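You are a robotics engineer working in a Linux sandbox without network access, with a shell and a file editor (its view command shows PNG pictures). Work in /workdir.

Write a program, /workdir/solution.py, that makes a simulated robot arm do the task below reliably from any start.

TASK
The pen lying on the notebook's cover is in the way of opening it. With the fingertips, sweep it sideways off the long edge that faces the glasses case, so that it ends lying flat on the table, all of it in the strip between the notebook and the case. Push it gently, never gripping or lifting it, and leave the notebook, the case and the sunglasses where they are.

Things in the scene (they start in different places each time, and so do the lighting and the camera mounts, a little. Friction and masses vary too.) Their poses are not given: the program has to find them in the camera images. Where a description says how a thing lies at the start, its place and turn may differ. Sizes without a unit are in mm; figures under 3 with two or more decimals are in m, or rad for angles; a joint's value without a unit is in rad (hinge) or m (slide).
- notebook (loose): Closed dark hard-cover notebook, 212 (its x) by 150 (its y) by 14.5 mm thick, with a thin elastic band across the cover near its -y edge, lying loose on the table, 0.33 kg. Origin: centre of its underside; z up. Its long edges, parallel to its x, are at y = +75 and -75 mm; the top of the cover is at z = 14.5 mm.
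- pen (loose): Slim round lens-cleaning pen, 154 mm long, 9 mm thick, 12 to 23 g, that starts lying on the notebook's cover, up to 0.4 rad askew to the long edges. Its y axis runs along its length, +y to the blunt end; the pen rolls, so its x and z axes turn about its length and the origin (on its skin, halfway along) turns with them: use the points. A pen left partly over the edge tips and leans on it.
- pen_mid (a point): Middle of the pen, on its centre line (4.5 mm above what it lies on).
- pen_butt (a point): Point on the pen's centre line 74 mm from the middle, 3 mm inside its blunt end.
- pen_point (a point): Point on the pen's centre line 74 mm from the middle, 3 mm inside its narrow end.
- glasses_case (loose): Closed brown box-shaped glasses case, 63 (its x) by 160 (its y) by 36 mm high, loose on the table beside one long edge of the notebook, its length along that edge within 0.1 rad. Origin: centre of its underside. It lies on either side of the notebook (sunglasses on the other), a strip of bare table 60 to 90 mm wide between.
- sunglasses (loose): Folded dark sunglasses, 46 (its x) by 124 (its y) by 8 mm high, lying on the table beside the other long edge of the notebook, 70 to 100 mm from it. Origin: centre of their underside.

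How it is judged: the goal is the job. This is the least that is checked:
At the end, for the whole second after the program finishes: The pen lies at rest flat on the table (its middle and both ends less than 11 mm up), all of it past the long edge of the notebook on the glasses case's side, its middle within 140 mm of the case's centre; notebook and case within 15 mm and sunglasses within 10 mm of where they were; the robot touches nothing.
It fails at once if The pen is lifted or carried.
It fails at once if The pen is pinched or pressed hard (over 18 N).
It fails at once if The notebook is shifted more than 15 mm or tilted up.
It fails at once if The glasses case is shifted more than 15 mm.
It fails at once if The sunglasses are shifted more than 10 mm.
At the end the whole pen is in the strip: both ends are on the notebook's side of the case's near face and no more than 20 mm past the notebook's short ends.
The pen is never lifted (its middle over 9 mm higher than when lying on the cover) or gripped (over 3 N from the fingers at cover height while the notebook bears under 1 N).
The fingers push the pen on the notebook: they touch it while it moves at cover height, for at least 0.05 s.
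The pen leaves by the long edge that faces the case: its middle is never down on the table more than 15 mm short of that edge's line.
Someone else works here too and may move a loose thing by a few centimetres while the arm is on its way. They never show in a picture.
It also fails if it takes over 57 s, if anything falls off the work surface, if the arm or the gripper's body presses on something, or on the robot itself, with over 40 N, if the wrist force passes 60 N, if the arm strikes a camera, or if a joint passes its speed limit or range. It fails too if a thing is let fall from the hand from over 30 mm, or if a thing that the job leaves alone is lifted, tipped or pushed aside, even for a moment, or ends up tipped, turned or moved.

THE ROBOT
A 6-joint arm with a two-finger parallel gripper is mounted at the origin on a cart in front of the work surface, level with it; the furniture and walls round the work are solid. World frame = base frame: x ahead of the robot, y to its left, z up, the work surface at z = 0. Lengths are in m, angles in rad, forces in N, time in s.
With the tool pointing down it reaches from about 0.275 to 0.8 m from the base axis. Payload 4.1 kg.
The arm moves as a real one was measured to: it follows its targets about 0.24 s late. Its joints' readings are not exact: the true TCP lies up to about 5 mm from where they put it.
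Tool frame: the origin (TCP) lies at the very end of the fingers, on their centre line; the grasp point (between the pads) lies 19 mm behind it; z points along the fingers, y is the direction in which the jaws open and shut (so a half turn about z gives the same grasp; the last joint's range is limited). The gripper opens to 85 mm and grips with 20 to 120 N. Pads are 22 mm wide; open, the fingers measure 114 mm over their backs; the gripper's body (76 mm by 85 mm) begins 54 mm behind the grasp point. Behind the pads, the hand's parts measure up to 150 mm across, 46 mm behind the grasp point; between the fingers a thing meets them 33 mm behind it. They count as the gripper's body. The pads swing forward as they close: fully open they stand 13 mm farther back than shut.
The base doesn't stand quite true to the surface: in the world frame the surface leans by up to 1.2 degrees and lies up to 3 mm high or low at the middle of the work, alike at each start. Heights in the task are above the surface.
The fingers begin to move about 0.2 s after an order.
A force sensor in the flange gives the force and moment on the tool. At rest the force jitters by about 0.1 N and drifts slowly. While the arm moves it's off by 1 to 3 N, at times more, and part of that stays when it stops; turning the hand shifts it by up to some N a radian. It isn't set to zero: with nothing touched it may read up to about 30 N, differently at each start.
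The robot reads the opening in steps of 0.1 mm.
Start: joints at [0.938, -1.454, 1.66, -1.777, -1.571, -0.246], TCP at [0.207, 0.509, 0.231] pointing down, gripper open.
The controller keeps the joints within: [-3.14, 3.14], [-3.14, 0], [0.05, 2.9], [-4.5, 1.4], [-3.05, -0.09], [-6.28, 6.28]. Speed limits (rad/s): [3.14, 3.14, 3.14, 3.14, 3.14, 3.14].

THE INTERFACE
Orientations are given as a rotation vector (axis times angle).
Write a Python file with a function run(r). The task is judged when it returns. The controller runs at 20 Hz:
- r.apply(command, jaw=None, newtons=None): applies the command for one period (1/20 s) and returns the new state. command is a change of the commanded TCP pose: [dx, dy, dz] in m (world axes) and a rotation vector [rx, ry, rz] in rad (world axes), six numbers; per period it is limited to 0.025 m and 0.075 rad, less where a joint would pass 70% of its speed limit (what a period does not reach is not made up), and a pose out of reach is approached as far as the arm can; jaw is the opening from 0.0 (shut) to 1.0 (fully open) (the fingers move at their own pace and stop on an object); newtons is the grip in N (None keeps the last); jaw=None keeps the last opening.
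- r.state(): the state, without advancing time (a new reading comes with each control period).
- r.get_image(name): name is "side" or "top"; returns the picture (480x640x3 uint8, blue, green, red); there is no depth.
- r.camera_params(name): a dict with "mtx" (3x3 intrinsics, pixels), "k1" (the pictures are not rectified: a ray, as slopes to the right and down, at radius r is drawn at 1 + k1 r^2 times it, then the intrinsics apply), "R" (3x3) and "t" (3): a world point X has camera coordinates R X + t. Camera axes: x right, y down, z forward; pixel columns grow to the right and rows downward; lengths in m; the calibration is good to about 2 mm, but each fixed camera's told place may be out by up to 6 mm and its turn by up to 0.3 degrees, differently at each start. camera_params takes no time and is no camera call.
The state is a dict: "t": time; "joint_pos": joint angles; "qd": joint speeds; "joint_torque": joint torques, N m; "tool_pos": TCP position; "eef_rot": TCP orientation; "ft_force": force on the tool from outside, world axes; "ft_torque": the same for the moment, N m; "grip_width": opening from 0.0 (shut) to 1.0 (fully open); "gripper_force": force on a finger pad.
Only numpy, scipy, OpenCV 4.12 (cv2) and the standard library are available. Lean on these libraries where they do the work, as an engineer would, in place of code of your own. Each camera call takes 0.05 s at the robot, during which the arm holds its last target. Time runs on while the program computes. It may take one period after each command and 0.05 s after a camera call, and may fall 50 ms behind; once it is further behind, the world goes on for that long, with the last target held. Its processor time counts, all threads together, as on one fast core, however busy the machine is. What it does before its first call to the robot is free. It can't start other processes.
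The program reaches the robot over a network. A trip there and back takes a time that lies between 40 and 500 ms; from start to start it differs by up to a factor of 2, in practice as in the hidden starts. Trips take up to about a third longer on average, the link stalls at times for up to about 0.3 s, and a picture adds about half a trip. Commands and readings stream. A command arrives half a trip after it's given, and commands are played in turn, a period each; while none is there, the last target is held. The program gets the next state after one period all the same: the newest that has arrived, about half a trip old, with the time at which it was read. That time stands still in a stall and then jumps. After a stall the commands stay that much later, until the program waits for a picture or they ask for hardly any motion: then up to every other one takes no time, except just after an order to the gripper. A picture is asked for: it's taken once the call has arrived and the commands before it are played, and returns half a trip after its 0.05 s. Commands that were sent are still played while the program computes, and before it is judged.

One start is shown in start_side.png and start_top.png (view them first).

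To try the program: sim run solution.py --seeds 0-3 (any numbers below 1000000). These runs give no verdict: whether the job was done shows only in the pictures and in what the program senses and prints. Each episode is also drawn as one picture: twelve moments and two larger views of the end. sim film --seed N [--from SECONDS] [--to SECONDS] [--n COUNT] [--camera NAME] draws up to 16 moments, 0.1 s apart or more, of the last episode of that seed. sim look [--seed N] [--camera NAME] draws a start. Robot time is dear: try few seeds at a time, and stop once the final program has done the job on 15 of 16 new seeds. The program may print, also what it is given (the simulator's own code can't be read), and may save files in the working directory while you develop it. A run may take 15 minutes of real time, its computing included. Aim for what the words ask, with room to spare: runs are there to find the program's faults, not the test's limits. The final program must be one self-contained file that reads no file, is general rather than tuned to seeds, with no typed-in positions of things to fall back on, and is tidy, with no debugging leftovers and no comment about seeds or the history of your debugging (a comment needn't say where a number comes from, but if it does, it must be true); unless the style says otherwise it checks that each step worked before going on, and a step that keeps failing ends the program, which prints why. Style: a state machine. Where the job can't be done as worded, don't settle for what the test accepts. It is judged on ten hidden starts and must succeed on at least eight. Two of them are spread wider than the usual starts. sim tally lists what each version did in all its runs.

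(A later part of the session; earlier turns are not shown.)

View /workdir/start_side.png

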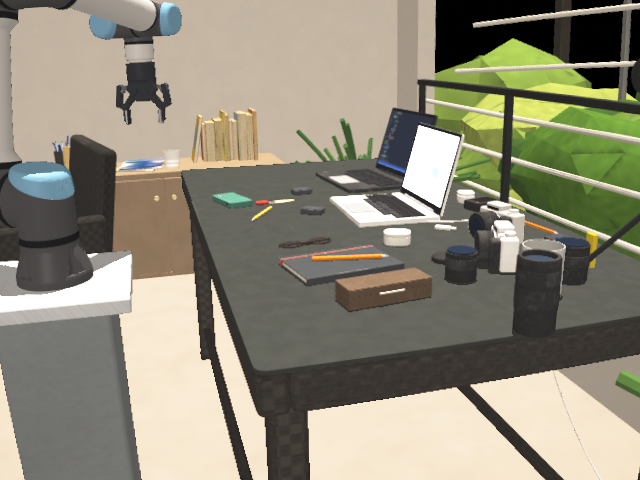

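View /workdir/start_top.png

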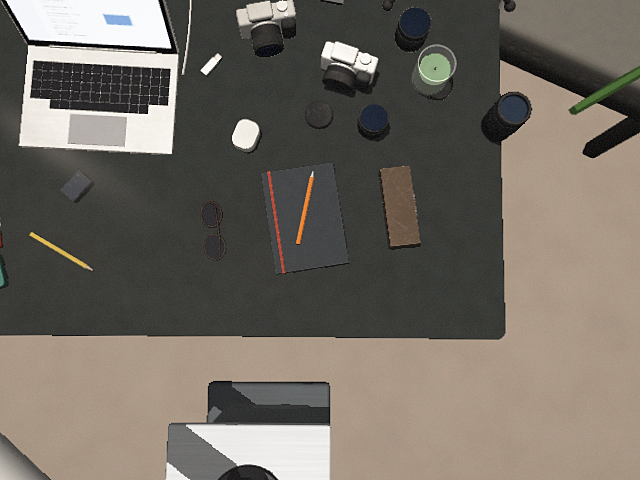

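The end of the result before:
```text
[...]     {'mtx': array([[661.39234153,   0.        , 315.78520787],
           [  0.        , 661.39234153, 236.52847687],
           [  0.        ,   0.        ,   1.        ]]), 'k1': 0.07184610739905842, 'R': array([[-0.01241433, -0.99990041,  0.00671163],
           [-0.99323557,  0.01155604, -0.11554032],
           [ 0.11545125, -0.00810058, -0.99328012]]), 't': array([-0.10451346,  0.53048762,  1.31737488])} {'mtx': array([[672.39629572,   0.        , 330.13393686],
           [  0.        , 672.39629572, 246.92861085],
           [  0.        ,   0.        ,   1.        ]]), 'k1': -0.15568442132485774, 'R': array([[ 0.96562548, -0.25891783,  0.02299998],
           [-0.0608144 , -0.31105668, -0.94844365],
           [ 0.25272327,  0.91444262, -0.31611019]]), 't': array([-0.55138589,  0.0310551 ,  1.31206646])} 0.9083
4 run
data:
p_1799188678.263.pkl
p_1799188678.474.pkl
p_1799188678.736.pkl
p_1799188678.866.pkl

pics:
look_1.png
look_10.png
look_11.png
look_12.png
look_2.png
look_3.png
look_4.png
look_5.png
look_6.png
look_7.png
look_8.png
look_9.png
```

```bash
cd /workdir; cat > v.py <<'E'
import cv2,numpy as np,pickle,glob
T=[];S=[]
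for f in sorted(glob.glob('data/p_*')):
    d=pickle.load(open(f,'rb'))
    im,c=d['top']
    print(-c['R'].T@c['t'], -d['side'][1]['R'].T@d['side'][1]['t'], (im.astype(float)-d['top2']).std())
    T.append(cv2.resize(im[140:350,140:530],None,fx=2.4,fy=2.4,interpolation=cv2.INTER_CUBIC))
    S.append(cv2.resize(d['side'][0][200:370,190:580],None,fx=2.4,fy=2.4,interpolation=cv2.INTER_CUBIC))
cv2.imwrite('m.png',np.vstack([np.hstack(T[:2]),np.hstack(T[2:])]))
cv2.imwrite('m2.png',np.vstack([np.hstack(S[:2]),np.hstack(S[2:])]))
E
python3 v.py
```

View /workdir/m.png

View /workdir/m2.png

```text
[ 0.37350914 -0.09996189  1.37051643] [ 0.20273114 -1.33291323  0.45689345] 3.598407839210906
[ 0.37204435 -0.08153065  1.35102543] [ 0.20298852 -1.33055789  0.44187817] 3.575501674637713
[ 0.35830295 -0.09948004  1.37572519] [ 0.22580589 -1.33042194  0.45997242] 3.524955794913213
[ 0.37178265 -0.09226915  1.34665979] [ 0.22076889 -1.32531615  0.46487371] 3.4200888033371464
```

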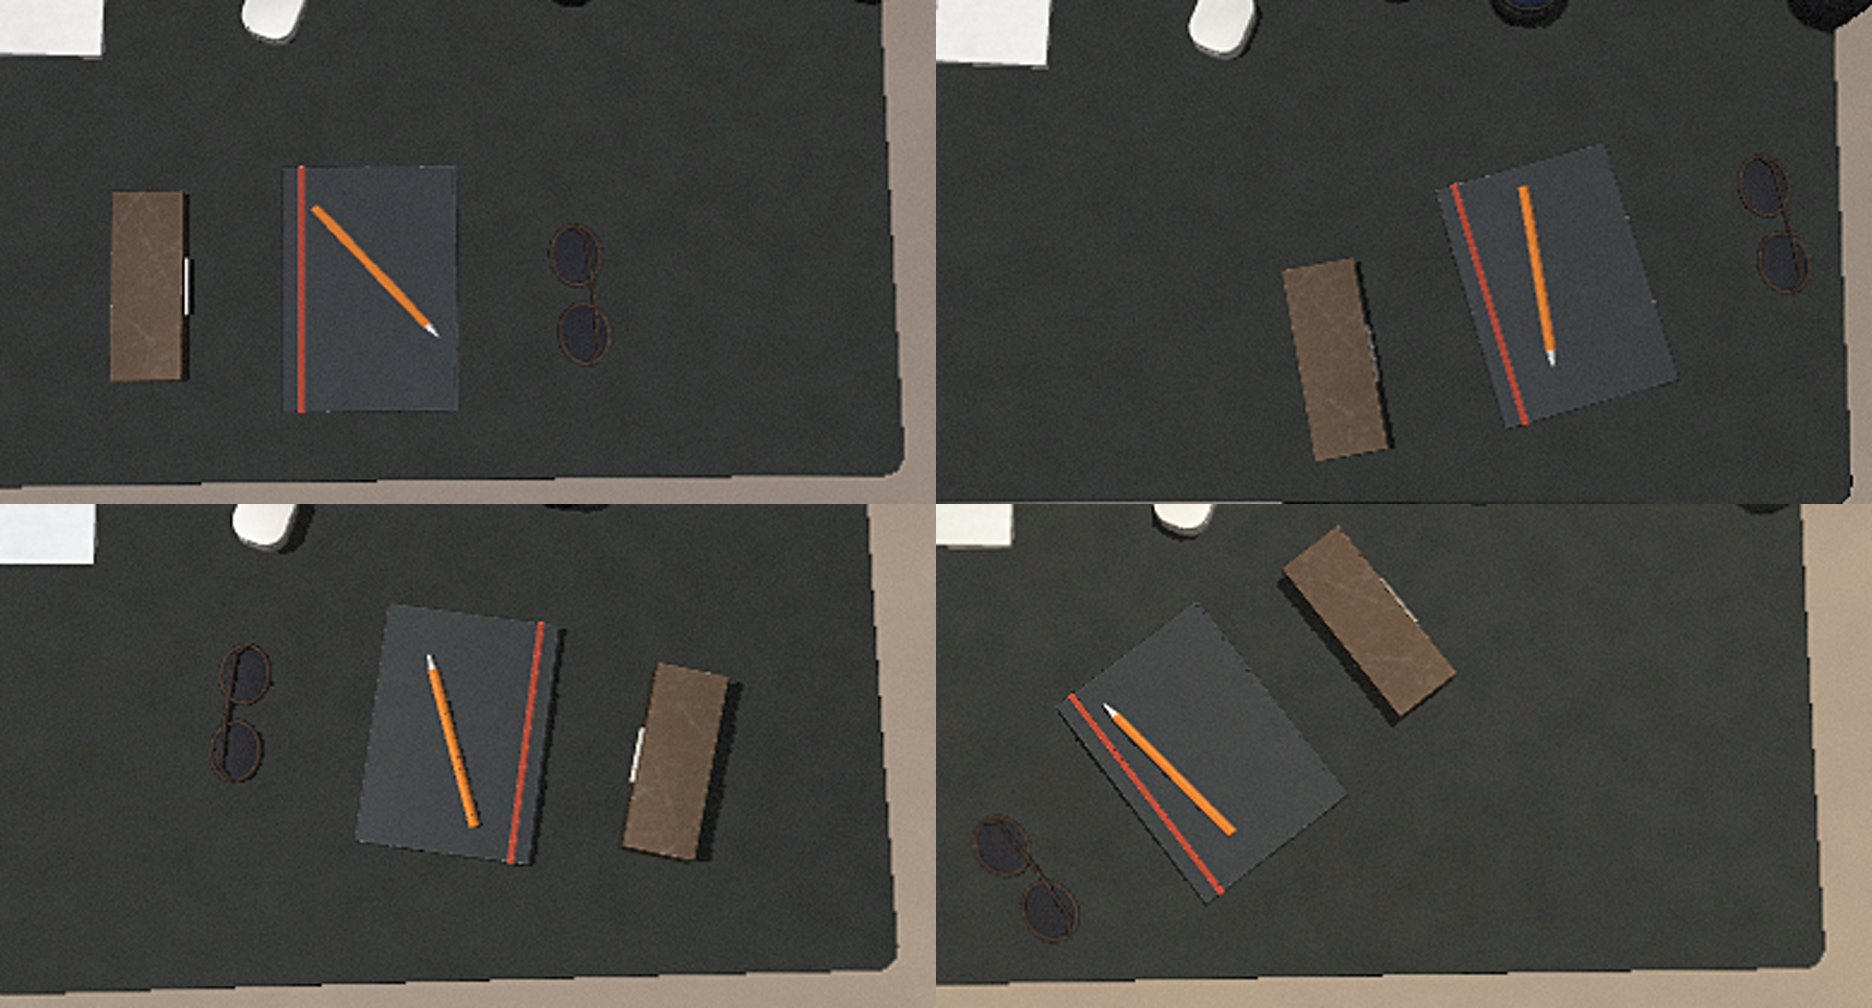

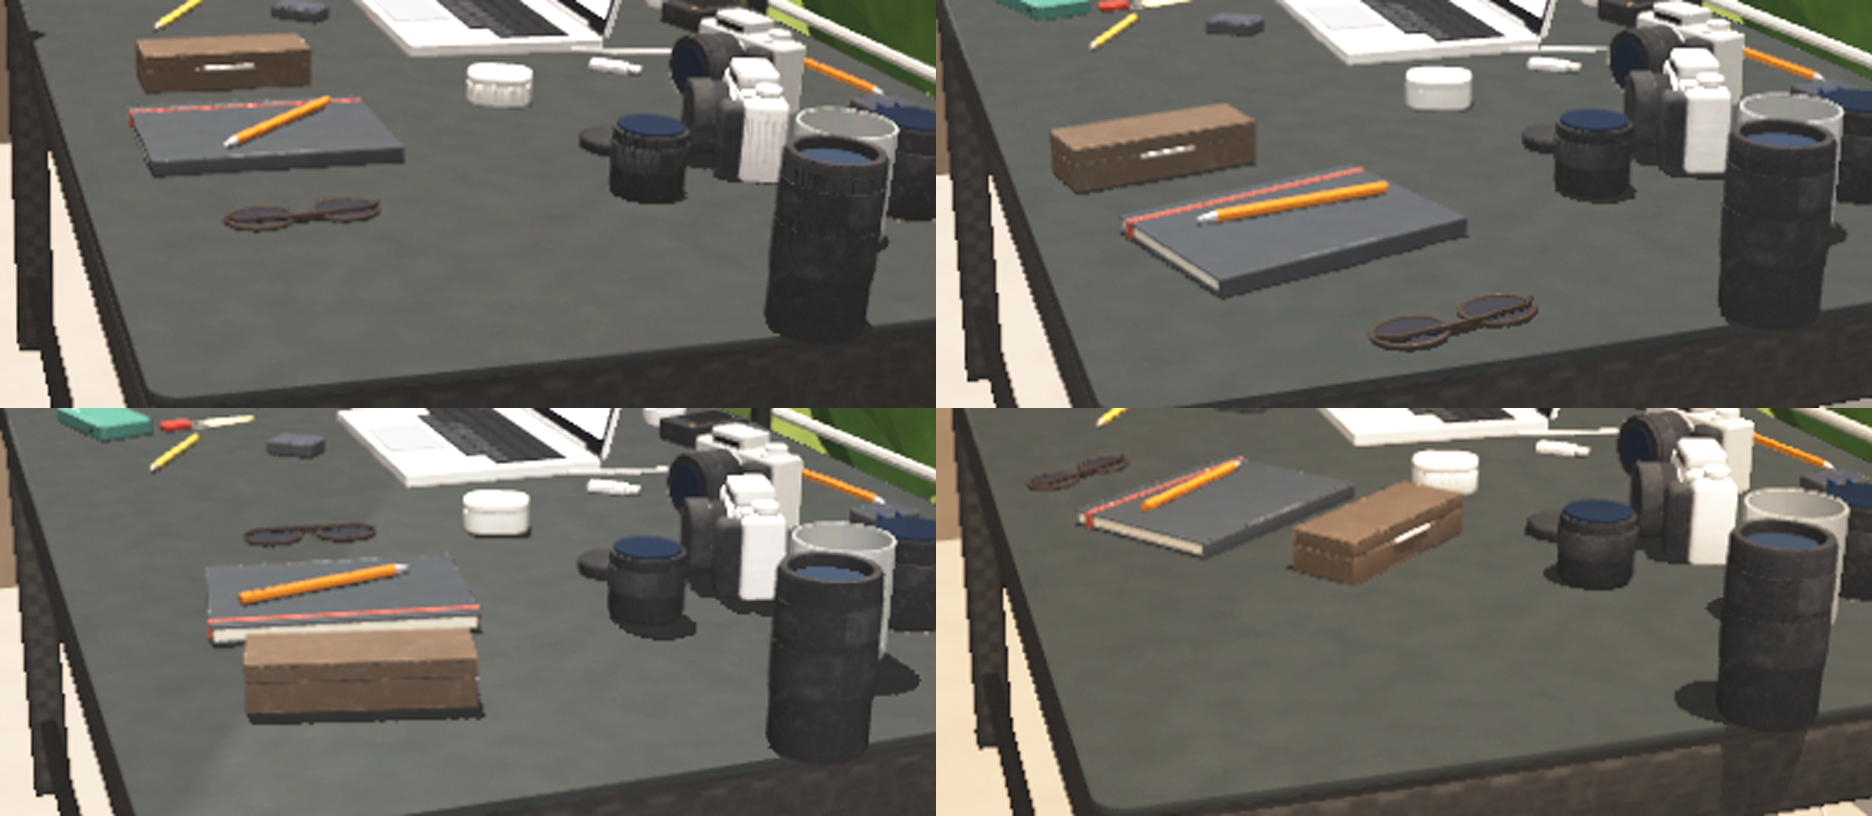

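```bash
cd /workdir; for s in $(seq 12 47); do sim look --seed $s --camera top >/dev/null; done
cat > c.py <<'E'
import cv2,numpy as np,pickle,glob
np.set_printoptions(linewidth=200,precision=2,suppress=True)
for i in range(1,49):
    im=cv2.imread(f'pics/look_{i}.png'); roi=im[150:320,150:480]
    tab=np.median(roi.reshape(-1,3),0)
    h=cv2.cvtColor(roi,cv2.COLOR_BGR2HSV); H,S,V=[h[...,k] for k in range(3)]
    med=lambda m:np.median(h[m],0)
    print(i,'tab',tab,'pen',med((S>150)&(V>170)&(H>9)&(H<20)),'band',med((S>130)&(V>130)&(H<8)),'case',med((S>60)&(V>70)&(V<160)&(H<20)),'floor',np.median(cv2.cvtColor(im[250:330,560:600],cv2.COLOR_BGR2HSV).reshape(-1,3),0))
d=pickle.load(open(sorted(glob.glob('data/p_*'))[0],'rb'))
print(d['top'][0][280:300,252:272].mean(0).round().T); print(d['top'][0][290:305,324:336].mean(0).round().T)
I=[cv2.resize(cv2.imread(f'pics/look_{i}.png')[70:370,100:560],None,fx=.68,fy=.68,interpolation=cv2.INTER_AREA) for i in range(13,49)]
cv2.imwrite('m.png',np.vstack([np.hstack(I[k*6:k*6+6]) for k in range(6)]))
E
python3 c.py
```

View /workdir/m.png

```text
1 tab [53. 55. 53.] pen [ 13. 195. 216.] band [  4.  173.5 173. ] case [14. 81. 98.] floor [ 15.  45. 154.]
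2 tab [57. 62. 61.] pen [ 13. 196. 236.] band [  5. 181. 198.] case [ 14.  92. 109.] floor [ 16.  60. 179.]
3 tab [53. 57. 55.] pen [ 13. 195. 242.] band [  4. 171. 180.] case [ 14.  85. 103.] floor [ 15.  50. 168.]
4 tab [53. 55. 53.] pen [ 13. 196. 217.] band [  4. 164. 169.] case [ 13.  78. 100.] floor [ 13.  42. 151.]
5 tab [72. 76. 73.] pen [ 17. 187. 249.] band [  5. 172. 229.] case [ 14.  83. 136.] floor [ 14.  25. 165.]
6 tab [68. 73. 72.] pen [ 16. 189. 246.] band [  5. 175. 228.] case [ 13.  91. 135.] floor [ 10.  19. 161.]
7 tab [72. 74. 71.] pen [ 15. 184. 244.] band [  4. 168. 218.] case [ 13.  75. 128.] floor [ 11.  31. 164.]
8 tab [66. 69. 66.] pen [ 15. 191. 250.] band [  4. 173. 212.] case [ 14.  80. 122.] floor [ 13.  31. 167.]
9 tab [66. 73. 73.] pen [ 16. 191. 251.] band [  5. 179. 244.] case [ 14.  97. 136.] floor [  8.  14. 164.]
10 tab [64. 68. 65.] pen [ 15. 193. 250.] band [  4. 175. 220.] case [ 14.  84. 123.] floor [ 14.  32. 163.]
11 tab [53. 57. 56.] pen [ 13. 196. 216.] band [  4.  172.  166.5] case [ 13.  85. 100.] floor [ 14.  52. 160.]
12 tab [53. 55. 53.] pen [ 13. 197. 226.] band [  4. 171. 177.] case [ 13.  81. 100.] floor [ 14.  44. 165.]
13 tab [63. 66. 63.] pen [ 14. 194. 246.] band [  4. 171. 201.] case [ 10.  86. 104.] floor [ 14.  33. 164.]
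14 tab [56. 59. 57.] pen [ 13. 194. 222.] band [  4. 172. 178.] case [ 14.  77. 102.] floor [ 16.  42. 159.]
15 tab [58. 61. 60.] pen [ 13. 197. 233.] band [  4. 177. 190.] case [ 13.  86. 110.] floor [ 14.  51. 170.]
16 tab [72. 77. 75.] pen [ 16. 184. 242.] band [  5. 170. 229.] case [ 14.  82. 133.] floor [ 14.  31. 162.]
17 tab [68. 72. 69.] pen [ 16. 189. 248.] band [  4.  174.  217.5] case [ 14.  82. 125.] floor [ 15.  27. 163.]
18 tab [56. 61. 62.] pen [ 13. 197. 236.] band [  5. 175. 186.] case [ 14.  94. 109.] floor [ 22.  42. 162.]
19 tab [51. 54. 53.] pen [ 13. 198. 218.] band [  4. 178. 176.] case [14. 86. 98.] floor [ 15.  51. 153.]
20 tab [58. 61. 60.] pen [ 13. 193. 229.] band [  4. 174. 187.] case [ 13.  82. 108.] floor [ 18.  39. 165.]
21 tab [68. 71. 69.] pen [ 14. 180. 255.] band [  4.5 169.5 189.5] case [ 14.  78. 109.] floor [ 15.  45. 173.]
22 tab [65. 67. 64.] pen [ 13. 189. 234.] band [  4. 170. 197.] case [ 13.  76. 113.] floor [ 12.  28. 165.]
23 tab [70. 75. 74.] pen [ 16. 189. 250.] band [  4. 173. 231.] case [ 13.  88. 137.] floor [  9.  24. 168.]
24 tab [55. 59. 59.] pen [ 14. 193. 253.] band [  4. 175. 196.] case [ 14.  90. 111.] floor [ 15.  58. 177.]
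25 tab [76. 79. 76.] pen [ 17. 184. 249.] band [  4. 169. 241.] case [ 13.  80. 140.] floor [ 11.  31. 164.]
26 tab [59. 63. 61.] pen [ 13. 193. 232.] band [  4. 162. 174.] case [ 13.  81. 108.] floor [ 15.  47. 174.]
27 tab [64. 66. 63.] pen [ 14. 191. 237.] band [  4. 166. 190.] case [ 13.  74. 115.] floor [ 13.  30. 168.]
28 tab [63. 67. 64.] pen [ 14. 193. 242.] band [  4. 172. 196.] case [ 14.  82. 116.] floor [ 14.  31. 169.]
29 tab [65. 66. 63.] pen [ 14. 192. 243.] band [  4.  175.  211.5] case [ 13.  74. 115.] floor [ 13.  37. 170.]
30 tab [55. 59. 58.] pen [ 13. 198. 233.] band [  4. 179. 191.] case [ 14.  88. 105.] floor [ 16.  50. 168.]
31 tab [66. 68. 65.] pen [ 13. 189. 227.] band [  4.  168.5 187.5] case [ 13.  73. 107.] floor [ 13.  39. 178.]
32 tab [61. 66. 63.] pen [ 14. 195. 241.] band [  5.  175.5 207.5] case [ 15.  84. 118.] floor [ 17.  22. 162.]
33 tab [77. 78. 74.] pen [ 17. 183. 249.] band [  4. 167. 233.] case [ 14.  72. 135.] floor [ 14.  29. 164.]
34 tab [75. 76. 72.] pen [ 15. 187. 247.] band [  4.  169.  223.5] case [ 13.  71. 128.] floor [ 13.  35. 168.]
35 tab [64. 69. 69.] pen [ 14. 190. 240.] band [  4. 172. 206.] case [ 14.  89. 120.] floor [ 12.  24. 161.]
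36 tab [60. 64. 62.] pen [ 13. 192. 233.] band [  4. 169. 188.] case [ 14.  83. 110.] floor [ 20.  32. 165.]
37 tab [66. 72. 71.] pen [ 15. 190. 247.] band [  5. 175. 226.] case [ 14.   89.5 127. ] floor [ 13.  23. 162.]
38 tab [66. 70. 67.] pen [ 15. 191. 251.] band [  4. 171. 214.] case [ 14.  82. 124.] floor [ 15.  34. 168.]
39 tab [70. 73. 71.] pen [ 15. 186. 248.] band [  4. 168. 216.] case [ 14.  79. 126.] floor [ 13.  28. 168.]
40 tab [68. 71. 69.] pen [ 15. 190. 253.] band [  4. 174. 228.] case [ 13.  84. 127.] floor [ 10.  23. 167.]
41 tab [62. 65. 62.] pen [ 14. 191. 237.] band [  4. 168. 195.] case [ 14.  77. 114.] floor [ 14.  31. 167.]
42 tab [53. 56. 55.] pen [ 13. 197. 220.] band [  4. 176. 176.] case [13. 81. 96.] floor [ 14.  47. 153.]
43 tab [67. 69. 66.] pen [ 14. 188. 242.] band [  4. 167. 203.] case [ 14.  74. 120.] floor [ 13.  27. 162.]
44 tab [62. 67. 68.] pen [ 14. 195. 247.] band [  5. 176. 210.] case [ 13.  96. 127.] floor [ 13.  22. 162.]
45 tab [59. 62. 61.] pen [ 13. 196. 215.] band [  4. 173. 186.] case [ 13.  87. 114.] floor [ 18.  39. 171.]
46 tab [52. 55. 53.] pen [ 13. 194. 227.] band [  5. 173. 175.] case [14. 84. 99.] floor [ 16.  50. 163.]
47 tab [66. 71. 69.] pen [ 15. 193. 250.] band [  4. 176. 226.] case [ 14.  87. 126.] floor [ 13.  29. 165.]
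48 tab [65. 67. 64.] pen [ 14. 191. 246.] band [  4. 171. 204.] case [ 13.  76. 117.] floor [ 13.  36. 170.]
[[ 54.  53.  54.  53.  55.  47.  69.  71.  68.  70.  68.  71.  61.  54.  60.  69.  70.  70.  70.  70.]
 [ 55.  55.  55.  56.  56.  48.  65.  67.  66.  66.  66.  64.  75.  72.  72.  67.  66.  66.  67.  66.]
 [ 53.  53.  53.  53.  54.  46.  62.  64.  62.  63.  60.  44. 173. 179. 156.  84.  56.  62.  64.  63.]]
[[69. 69. 69. 69. 71. 64. 72. 54. 48. 53. 53. 51.]
 [66. 66. 66. 66. 68. 61. 67. 54. 50. 55. 55. 54.]
 [63. 63. 63. 64. 65. 58. 64. 52. 49. 53. 52. 52.]]
```

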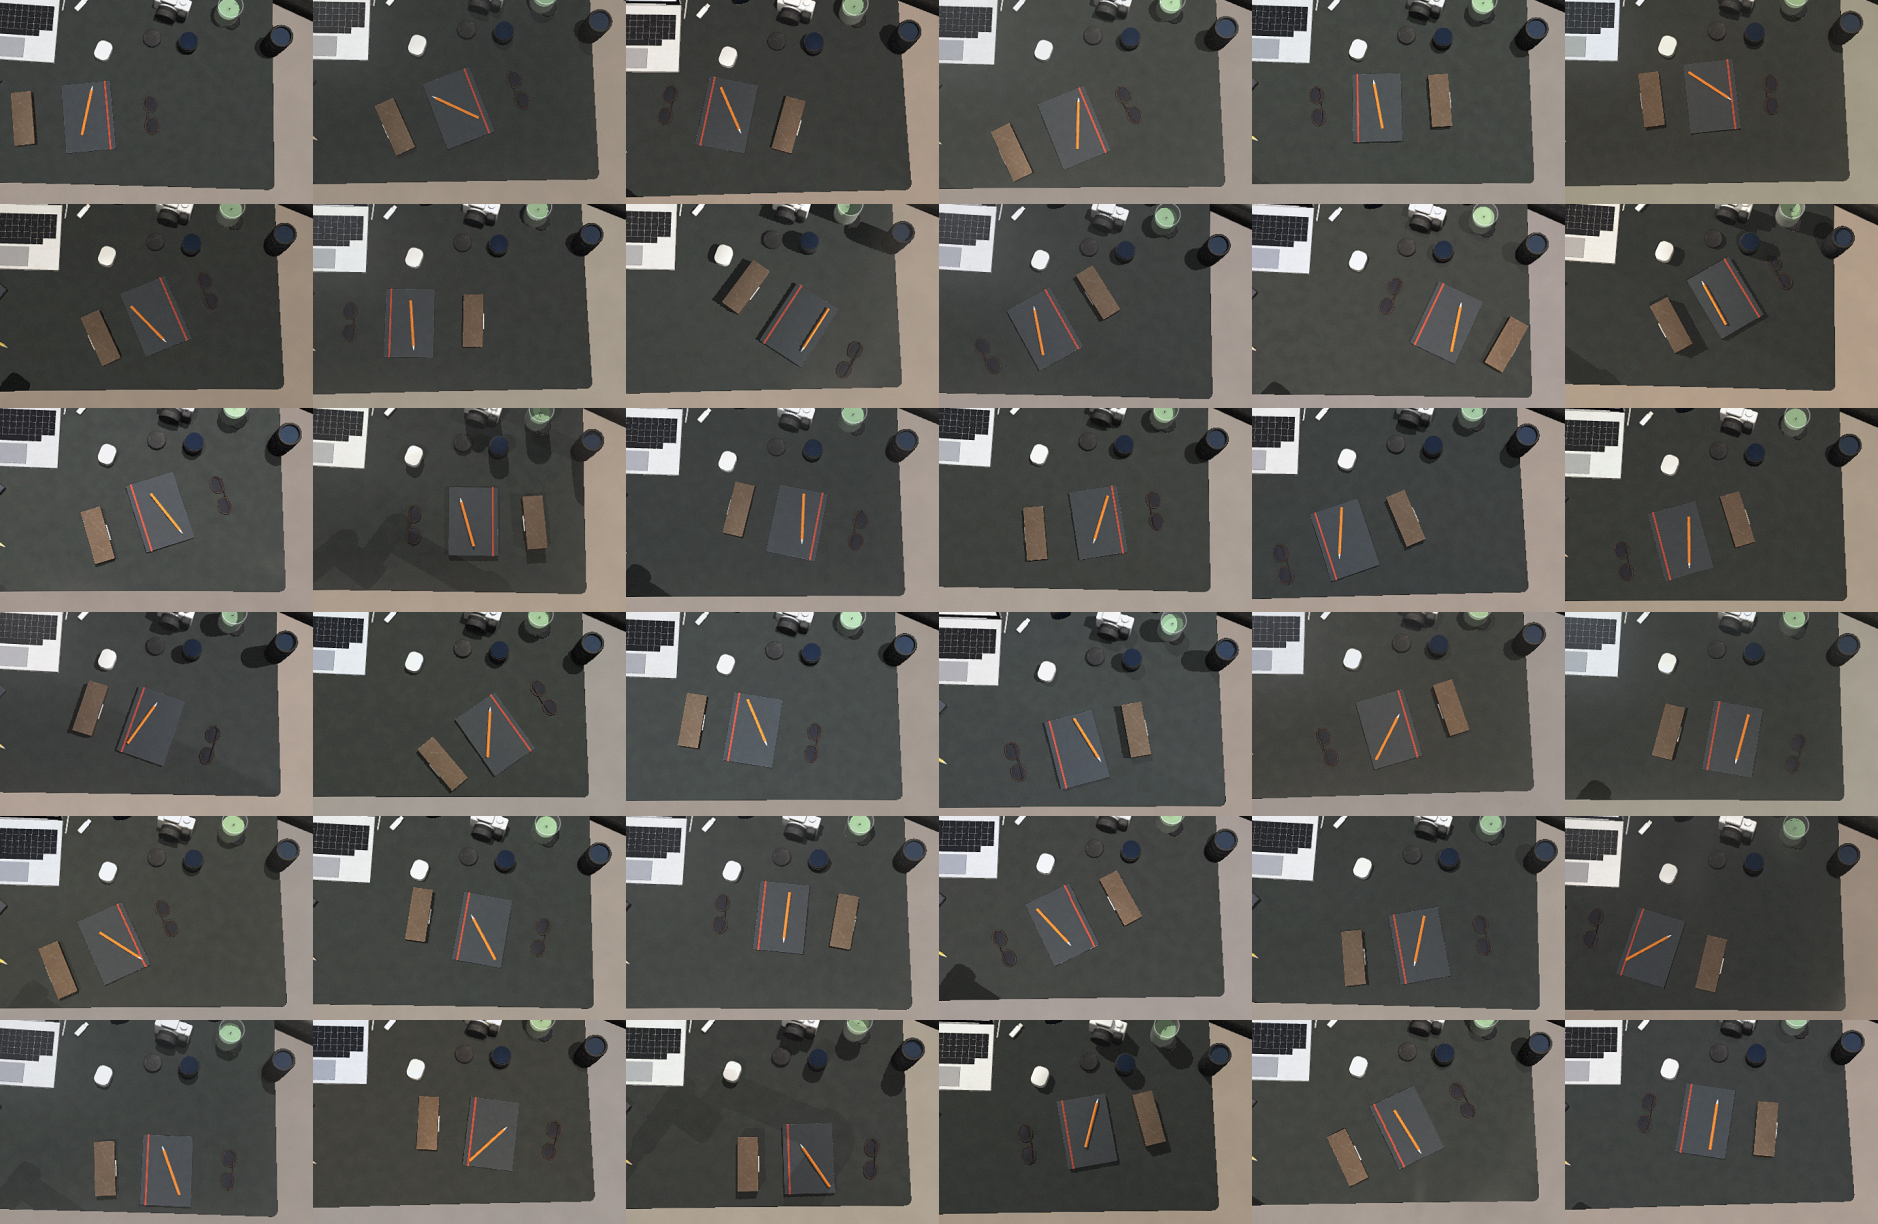

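```bash
cd /workdir; ls . data; cat > part1.py <<'E'
"""Sweep the pen off the notebook into the strip beside the glasses case.

The top camera locates the things, the force sensor finds the cover's height,
and the two spread fingertips push the pen, squaring it to the edge on the way.
Lengths are in m, angles in rad, forces in N.
"""
from dataclasses import dataclass

import cv2
import numpy as np
from scipy.spatial.transform import Rotation

# The things.
BOOK_HALF_LENGTH, BOOK_HALF_WIDTH, COVER_Z = 0.106, 0.075, 0.0145
BAND_OFFSET = 0.060                 # from the notebook's long centre line
PEN_HALF_LENGTH, PEN_RADIUS = 0.077, 0.0045
CASE_LENGTH, CASE_WIDTH, CASE_Z = 0.160, 0.063, 0.036

# Plan views: pictures resampled on a level grid, columns along x, rows along y.
GRID_ORIGIN = np.array([0.25, -0.55])
GRID_STEP = 0.0015
GRID_SIZE = (400, 640)


class StepFailed(Exception):
    """A step did not work; the message says why."""


# ---------------------------------------------------------------- geometry

def unit(angle):
    return np.array([np.cos(angle), np.sin(angle)])


def bearing(vector):
    return np.arctan2(vector[1], vector[0])


def left_of(vector):
    return np.array([-vector[1], vector[0]])


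def wrap_half_turn(angle):
    return (angle + np.pi / 2) % np.pi - np.pi / 2


@dataclass
class Bar:
    """An elongated thing seen from above."""
    centre: np.ndarray
    axis: np.ndarray
    length: float

    def points(self, count=2):
        steps = np.linspace(-0.5, 0.5, count) * self.length
        return self.centre + np.outer(steps, self.axis)


class Scene:
    """Pen and case in the notebook's frame: u along the long edges, v towards the case."""

    def __init__(self, book, band, pen, case):
        across = left_of(book.axis)
        across = across * np.sign(across @ (case.centre - book.centre))
        self.origin = book.centre
        self.axes = np.array([-left_of(across), across])
        self.heading = bearing(self.axes[0])
        self.band, self.pen, self.case = (
            Bar(self.local(bar.centre), self.axes @ bar.axis, bar.length)
            for bar in (band, pen, case))
        self.skew = wrap_half_turn(bearing(self.pen.axis))

    def local(self, xy):
        return (xy - self.origin) @ self.axes.T

    def world(self, uv):
        return self.origin + uv @ self.axes

    def case_face(self, u):
        """The v of the case's near face at u."""
        slope = self.case.axis[1] / self.case.axis[0]
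        return self.case.centre[1] - CASE_WIDTH / 2 + slope * (u - self.case.centre[0])

    def pen_in_strip(self):
        u, v = self.pen.points().T
        return bool(np.all((v > BOOK_HALF_WIDTH + 0.002) & (v < self.case_face(u))
                           & (np.abs(u) < BOOK_HALF_LENGTH + 0.018)))

    def __str__(self):
        ends = np.round(1000 * (self.pen.points() - [0, BOOK_HALF_WIDTH])).tolist()
        strip = self.case_face(0) - BOOK_HALF_WIDTH
        return (f"notebook at {np.round(self.origin, 3)}, strip {1000 * strip:.0f} mm wide, "
                f"pen ends (along, past the edge) {ends} mm")


# -------------------------------------------------------------- perception

def plan_view(image, camera, z):
    """The picture resampled on the level plane at height z."""
    rot, shift = np.asarray(camera["R"]), np.asarray(camera["t"])
    grid_to_ray = np.column_stack([rot[:, 0] * GRID_STEP, rot[:, 1] * GRID_STEP,
                                   rot @ [*GRID_ORIGIN, z] + shift])
    maps = cv2.initUndistortRectifyMap(
        np.asarray(camera["mtx"]), np.array([camera["k1"], 0, 0, 0]),
        np.linalg.inv(grid_to_ray), np.eye(3), GRID_SIZE, cv2.CV_32FC1)
    return cv2.remap(image, *maps, cv2.INTER_LINEAR)


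def sample(view, xy):
    """Colours of a plan view at world points."""
    cells = ((np.reshape(xy, (1, -1, 2)) - GRID_ORIGIN) / GRID_STEP).astype(np.float32)
    return cv2.remap(view, cells, None, cv2.INTER_LINEAR)[0].astype(float)


def colour_mask(image, *ranges):
    hsv = cv2.cvtColor(image, cv2.COLOR_BGR2HSV)
    return np.bitwise_or.reduce([cv2.inRange(hsv, low, high) for low, high in ranges])


def orange(image):
    return colour_mask(image, ((10, 140, 130), (22, 255, 255)))


def red(image):
    return colour_mask(image, ((0, 95, 90), (8, 255, 255)), ((175, 95, 90), (180, 255, 255)))


def brown(image):
    mask = colour_mask(cv2.blur(image, (3, 3)), ((7, 55, 60), (20, 135, 175)))
    return cv2.morphologyEx(mask, cv2.MORPH_OPEN, np.ones((7, 7), np.uint8))


def blobs(mask, min_cells, bridge=1):
    """World points of each patch of a plan-view mask, joined over gaps under `bridge` cells."""
    count, labels = cv2.connectedComponents(cv2.dilate(mask, np.ones((bridge, bridge), np.uint8)))
    rows, cols = np.nonzero(mask)
    points = GRID_ORIGIN + GRID_STEP * np.column_stack([cols, rows])
    owners = labels[rows, cols]
    sizes = np.bincount(owners, minlength=count)
    return [points[owners == k] for k in np.flatnonzero(sizes >= min_cells)]


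def fit_bar(points):
    """The straight stroke through the points, ignoring those far off its line."""
    line = cv2.fitLine((points / GRID_STEP).astype(np.float32), cv2.DIST_HUBER, 0, 0.01, 0.001)
    axis, base = line.reshape(2, 2).astype(float) * [[1], [GRID_STEP]]
    offsets = np.abs((points - base) @ left_of(axis))
    along = (points[offsets <= max(0.006, offsets.min())] - base) @ axis
    return Bar(base + axis * (along.max() + along.min()) / 2, axis, np.ptp(along))


def closest_in_length(bars, length, tolerance, name):
    best = min(bars, key=lambda bar: abs(bar.length - length), default=None)
    if best is None or abs(best.length - length) > tolerance:
        raise StepFailed(f"the {name} is not to be seen")
    return best


def find_notebook(image, camera):
    """The notebook and its band, which runs its whole length; the cover is on the bluer side."""
    view = plan_view(image, camera, COVER_Z)
    strokes = [fit_bar(points) for points in blobs(red(view), 100, bridge=13)]
    band = closest_in_length(strokes, 2 * BOOK_HALF_LENGTH, 0.025, "notebook")

    def blueness(direction):
        patch = [band.points(20) + direction * reach for reach in np.linspace(0.025, 0.125, 15)]
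        blue, green, _ = sample(view, patch).T
        return np.median((blue + 1) / (green + 1))

    inward = max((left_of(band.axis), -left_of(band.axis)), key=blueness)
    return Bar(band.centre + BAND_OFFSET * inward, band.axis, 2 * BOOK_HALF_LENGTH), band


def find_pen(image, camera, book):
    """The orange barrel near the notebook, extended over the pale tip."""
    for z in (COVER_Z + PEN_RADIUS, PEN_RADIUS):
        view = plan_view(image, camera, z)
        strokes = [fit_bar(points) for points in blobs(orange(view), 80, bridge=5)]
        near = [bar for bar in strokes if np.linalg.norm(bar.centre - book.centre) < 0.3]
        barrel = closest_in_length(near, 0.14, 0.035, "pen")
        if abs((barrel.centre - book.centre) @ left_of(book.axis)) < BOOK_HALF_WIDTH:
            break

    def paleness(direction):
        reach = barrel.length / 2 + np.linspace(0.002, 0.008, 4)
        return sample(view, barrel.centre + np.outer(reach, direction))[:, 0].mean()

    to_tip = max((barrel.axis, -barrel.axis), key=paleness)
    centre = barrel.centre + to_tip * (PEN_HALF_LENGTH - barrel.length / 2)
    return Bar(centre, to_tip, 2 * PEN_HALF_LENGTH)


def find_case(image, camera, book):
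    """The brown patch near the notebook that has the size of the case's lid."""
    mask = brown(plan_view(image, camera, CASE_Z))
    disc = cv2.getStructuringElement(cv2.MORPH_ELLIPSE, (15, 15))
    mask = cv2.morphologyEx(cv2.morphologyEx(mask, cv2.MORPH_CLOSE, np.ones((3, 3), np.uint8)),
                            cv2.MORPH_OPEN, disc)
    lids = []
    for points in blobs(mask, 2000):
        centre, sides, degrees = cv2.minAreaRect((points / GRID_STEP).astype(np.float32))
        centre, sides = GRID_STEP * np.array(centre), GRID_STEP * np.array(sides)
        if abs(sides.min() - CASE_WIDTH) < 0.02 and np.linalg.norm(centre - book.centre) < 0.3:
            lids.append(Bar(centre, unit(np.radians(degrees + 90 * sides.argmax())), sides.max()))
    return closest_in_length(lids, CASE_LENGTH, 0.03, "glasses case")


def find_scene(image, camera):
    book, band = find_notebook(image, camera)
    return Scene(book, band, find_pen(image, camera, book), find_case(image, camera, book))
E
cat > t.py <<'E'
import pickle,glob,time,sys
exec(open(sys.argv[1]).read())
D=[pickle.load(open(f,'rb'))['top'] for f in sorted(glob.glob('data/p_*'))]
import os
D+=[(cv2.imread(f'pics/look_{i}.png'),D[3][1]) for i in range(1,400) if os.path.exists(f'pics/look_{i}.png')]
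out=[]
for i,(im,c) in enumerate(D):
    t=time.process_time()
    try: s=find_scene(im,c)
    except StepFailed as e: print(i,'FAIL',e); continue
    print(i,s,'skew %.2f band %.3f case %.3f ang %.2f t %.3f'%(s.skew,s.band.length,s.case.length,wrap_half_turn(bearing(s.case.axis)),time.process_time()-t))
    v=cv2.resize(plan_view(im,c,COVER_Z),None,fx=2,fy=2)
    px=lambda uv:np.round((s.world(np.array(uv))-GRID_ORIGIN)/GRID_STEP*2+.5).astype(int)
    for p in [[a*.106,b*.075] for a in(-1,1) for b in(-1,1)]+list(s.pen.points())+[[u,s.case_face(u)] for u in s.case.points()[:,0]]: cv2.circle(v,tuple(px(p)),2,(0,255,0),-1)
    out.append(cv2.getRectSubPix(v,(440,500),tuple(map(float,px([0,.06])))))
cv2.imwrite('m.png',np.vstack([np.hstack(out[:4]),np.hstack([out[k] for k in(21,24,27,45)])]))
E
python3 t.py part1.py
```

View /workdir/m.png

```text
.:
c.py
data
m.png
m2.png
pics
probe.py
start_side.png
start_top.png
v.py

data:
p_1799188678.263.pkl
p_1799188678.474.pkl
p_1799188678.736.pkl
p_1799188678.866.pkl
0 notebook at [ 0.484 -0.066], strip 82 mm wide, pen ends (along, past the edge) [[69.0, -26.0], [-43.0, -132.0]] mm skew 0.76 band 0.212 case 0.159 ang 0.01 t 0.034
1 notebook at [ 0.508 -0.266], strip 91 mm wide, pen ends (along, past the edge) [[87.0, -71.0], [-65.0, -51.0]] mm skew -0.13 band 0.212 case 0.161 ang -0.10 t 0.031
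2 notebook at [ 0.538 -0.14 ], strip 80 mm wide, pen ends (along, past the edge) [[79.0, -50.0], [-63.0, -109.0]] mm skew 0.39 band 0.212 case 0.162 ang -0.07 t 0.028
3 notebook at [0.508 0.016], strip 69 mm wide, pen ends (along, past the edge) [[71.0, -98.0], [-82.0, -117.0]] mm skew 0.13 band 0.212 case 0.161 ang 0.01 t 0.024
4 notebook at [ 0.47  -0.282], strip 90 mm wide, pen ends (along, past the edge) [[87.0, -71.0], [-66.0, -51.0]] mm skew -0.13 band 0.211 case 0.160 ang -0.10 t 0.025
5 notebook at [0.508 0.016], strip 69 mm wide, pen ends (along, past the edge) [[71.0, -98.0], [-82.0, -117.0]] mm skew 0.13 band 0.212 case 0.161 ang 0.01 t 0.024
6 notebook at [ 0.52  -0.143], strip 77 mm wide, pen ends (along, past the edge) [[77.0, -49.0], [-65.0, -108.0]] mm skew 0.39 band 0.207 case 0.158 ang -0.07 t 0.024
7 notebook at [ 0.471 -0.072], strip 79 mm wide, pen ends (along, past the edge) [[68.0, -26.0], [-44.0, -131.0]] mm skew 0.76 band 0.207 case 0.155 ang -0.00 t 0.023
8 notebook at [ 0.467 -0.137], strip 78 mm wide, pen ends (along, past the edge) [[-54.0, -109.0], [82.0, -37.0]] mm skew 0.49 band 0.211 case 0.160 ang -0.01 t 0.023
9 notebook at [ 0.511 -0.086], strip 71 mm wide, pen ends (along, past the edge) [[57.0, -93.0], [-80.0, -23.0]] mm skew -0.48 band 0.205 case 0.157 ang -0.06 t 0.023
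10 notebook at [ 0.495 -0.105], strip 70 mm wide, pen ends (along, past the edge) [[78.0, -53.0], [-75.0, -34.0]] mm skew -0.12 band 0.208 case 0.157 ang 0.07 t 0.022
11 notebook at [ 0.55  -0.078], strip 78 mm wide, pen ends (along, past the edge) [[63.0, -75.0], [-85.0, -33.0]] mm skew -0.28 band 0.213 case 0.161 ang -0.04 t 0.022
12 notebook at [0.495 0.058], strip 87 mm wide, pen ends (along, past the edge) [[57.0, -27.0], [-93.0, -64.0]] mm skew 0.24 band 0.209 case 0.158 ang -0.04 t 0.022
13 notebook at [ 0.494 -0.139], strip 76 mm wide, pen ends (along, past the edge) [[83.0, -26.0], [-35.0, -124.0]] mm skew 0.69 band 0.208 case 0.157 ang -0.08 t 0.022
14 notebook at [ 0.488 -0.008], strip 80 mm wide, pen ends (along, past the edge) [[-69.0, -118.0], [77.0, -70.0]] mm skew 0.32 band 0.206 case 0.157 ang -0.04 t 0.022
15 notebook at [ 0.529 -0.148], strip 78 mm wide, pen ends (along, past the edge) [[-40.0, -131.0], [87.0, -45.0]] mm skew 0.60 band 0.209 case 0.159 ang 0.00 t 0.022
16 notebook at [0.51  0.062], strip 77 mm wide, pen ends (along, past the edge) [[-53.0, -55.0], [95.0, -99.0]] mm skew -0.29 band 0.206 case 0.156 ang 0.00 t 0.024
17 notebook at [ 0.534 -0.109], strip 85 mm wide, pen ends (along, past the edge) [[-51.0, -121.0], [60.0, -15.0]] mm skew 0.77 band 0.211 case 0.159 ang 0.06 t 0.023
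18 notebook at [0.515 0.02 ], strip 77 mm wide, pen ends (along, past the edge) [[-77.0, -111.0], [49.0, -23.0]] mm skew 0.61 band 0.210 case 0.161 ang -0.08 t 0.023
19 notebook at [ 0.476 -0.077], strip 86 mm wide, pen ends (along, past the edge) [[-63.0, -61.0], [78.0, -123.0]] mm skew -0.41 band 0.212 case 0.160 ang 0.06 t 0.022
20 notebook at [ 0.536 -0.053], strip 77 mm wide, pen ends (along, past the edge) [[64.0, -63.0], [-88.0, -89.0]] mm skew 0.17 band 0.206 case 0.157 ang 0.04 t 0.021
21 notebook at [ 0.569 -0.115], strip 70 mm wide, pen ends (along, past the edge) [[79.0, -14.0], [-19.0, -133.0]] mm skew 0.88 band 0.213 case 0.161 ang 0.02 t 0.022
22 notebook at [ 0.52  -0.139], strip 65 mm wide, pen ends (along, past the edge) [[55.0, -21.0], [-88.0, -77.0]] mm skew 0.37 band 0.206 case 0.156 ang 0.04 t 0.023
23 notebook at [0.503 0.032], strip 78 mm wide, pen ends (along, past the edge) [[-67.0, -76.0], [87.0, -62.0]] mm skew 0.09 band 0.204 case 0.155 ang -0.01 t 0.023
24 notebook at [ 0.493 -0.195], strip 87 mm wide, pen ends (along, past the edge) [[88.0, -120.0], [-66.0, -121.0]] mm skew 0.00 band 0.209 case 0.158 ang -0.05 t 0.022
25 notebook at [0.484 0.01 ], strip 85 mm wide, pen ends (along, past the edge) [[67.0, -114.0], [-80.0, -67.0]] mm skew -0.31 band 0.206 case 0.156 ang 0.04 t 0.023
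26 notebook at [ 0.499 -0.259], strip 72 mm wide, pen ends (along, past the edge) [[74.0, -29.0], [-75.0, -64.0]] mm skew 0.23 band 0.207 case 0.158 ang -0.09 t 0.023
27 notebook at [ 0.575 -0.154], strip 71 mm wide, pen ends (along, past the edge) [[-72.0, -38.0], [82.0, -42.0]] mm skew -0.03 band 0.207 case 0.158 ang -0.03 t 0.023
28 notebook at [ 0.546 -0.156], strip 90 mm wide, pen ends (along, past the edge) [[60.0, -63.0], [-84.0, -118.0]] mm skew 0.36 band 0.211 case 0.160 ang -0.02 t 0.023
29 notebook at [ 0.517 -0.153], strip 75 mm wide, pen ends (along, past the edge) [[74.0, -72.0], [-74.0, -114.0]] mm skew 0.28 band 0.207 case 0.158 ang 0.08 t 0.023
30 notebook at [ 0.514 -0.185], strip 68 mm wide, pen ends (along, past the edge) [[88.0, -80.0], [-64.0, -103.0]] mm skew 0.15 band 0.209 case 0.157 ang -0.04 t 0.024
31 notebook at [ 0.513 -0.149], strip 79 mm wide, pen ends (along, past the edge) [[74.0, -118.0], [-64.0, -51.0]] mm skew -0.45 band 0.207 case 0.156 ang -0.07 t 0.022
32 notebook at [0.466 0.045], strip 82 mm wide, pen ends (along, past the edge) [[-94.0, -55.0], [50.0, -109.0]] mm skew -0.36 band 0.211 case 0.159 ang 0.07 t 0.021
33 notebook at [ 0.462 -0.023], strip 69 mm wide, pen ends (along, past the edge) [[-63.0, -36.0], [87.0, -73.0]] mm skew -0.25 band 0.209 case 0.158 ang 0.03 t 0.025
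34 notebook at [ 0.515 -0.13 ], strip 81 mm wide, pen ends (along, past the edge) [[-73.0, -24.0], [75.0, -67.0]] mm skew -0.29 band 0.207 case 0.156 ang 0.03 t 0.023
35 notebook at [ 0.489 -0.217], strip 67 mm wide, pen ends (along, past the edge) [[-44.0, -19.0], [77.0, -114.0]] mm skew -0.67 band 0.208 case 0.158 ang 0.09 t 0.022
36 notebook at [ 0.504 -0.058], strip 73 mm wide, pen ends (along, past the edge) [[88.0, -42.0], [-43.0, -123.0]] mm skew 0.56 band 0.209 case 0.157 ang 0.01 t 0.024
37 notebook at [ 0.447 -0.089], strip 72 mm wide, pen ends (along, past the edge) [[-91.0, -63.0], [56.0, -17.0]] mm skew 0.30 band 0.208 case 0.157 ang -0.08 t 0.023
38 notebook at [ 0.507 -0.084], strip 88 mm wide, pen ends (along, past the edge) [[78.0, -136.0], [-35.0, -31.0]] mm skew -0.75 band 0.211 case 0.161 ang 0.03 t 0.022
39 notebook at [ 0.476 -0.178], strip 83 mm wide, pen ends (along, past the edge) [[80.0, -107.0], [-73.0, -93.0]] mm skew -0.09 band 0.210 case 0.159 ang -0.07 t 0.023
40 notebook at [ 0.477 -0.013], strip 67 mm wide, pen ends (along, past the edge) [[47.0, -52.0], [-82.0, -137.0]] mm skew 0.58 band 0.208 case 0.159 ang -0.03 t 0.024
41 notebook at [ 0.515 -0.184], strip 87 mm wide, pen ends (along, past the edge) [[-83.0, -126.0], [39.0, -31.0]] mm skew 0.66 band 0.208 case 0.157 ang 0.03 t 0.023
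42 notebook at [ 0.553 -0.143], strip 76 mm wide, pen ends (along, past the edge) [[-78.0, -60.0], [76.0, -63.0]] mm skew -0.02 band 0.209 case 0.160 ang -0.08 t 0.023
43 notebook at [ 0.533 -0.042], strip 85 mm wide, pen ends (along, past the edge) [[-74.0, -120.0], [73.0, -75.0]] mm skew 0.30 band 0.208 case 0.158 ang 0.03 t 0.023
44 notebook at [ 0.468 -0.176], strip 91 mm wide, pen ends (along, past the edge) [[84.0, -104.0], [-59.0, -47.0]] mm skew -0.38 band 0.211 case 0.159 ang -0.08 t 0.024
45 notebook at [0.466 0.064], strip 77 mm wide, pen ends (along, past the edge) [[56.0, -135.0], [-56.0, -29.0]] mm skew -0.76 band 0.208 case 0.159 ang 0.08 t 0.023
46 notebook at [ 0.406 -0.173], strip 76 mm wide, pen ends (along, past the edge) [[-70.0, -113.0], [73.0, -56.0]] mm skew 0.38 band 0.209 case 0.157 ang 0.09 t 0.022
47 notebook at [ 0.515 -0.211], strip 84 mm wide, pen ends (along, past the edge) [[-89.0, -17.0], [27.0, -118.0]] mm skew -0.71 band 0.210 case 0.159 ang 0.08 t 0.023
48 notebook at [ 0.441 -0.221], strip 74 mm wide, pen ends (along, past the edge) [[-86.0, -132.0], [44.0, -49.0]] mm skew 0.57 band 0.207 case 0.157 ang -0.01 t 0.023
49 notebook at [ 0.525 -0.12 ], strip 77 mm wide, pen ends (along, past the edge) [[47.0, -90.0], [-93.0, -27.0]] mm skew -0.42 band 0.207 case 0.158 ang 0.08 t 0.023
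50 notebook at [ 0.537 -0.14 ], strip 90 mm wide, pen ends (along, past the edge) [[61.0, -61.0], [-92.0, -77.0]] mm skew 0.10 band 0.211 case 0.161 ang -0.00 t 0.023
51 notebook at [ 0.555 -0.098], strip 71 mm wide, pen ends (along, past the edge) [[84.0, -50.0], [-70.0, -50.0]] mm skew 0.00 band 0.212 case 0.161 ang 0.06 t 0.022
```

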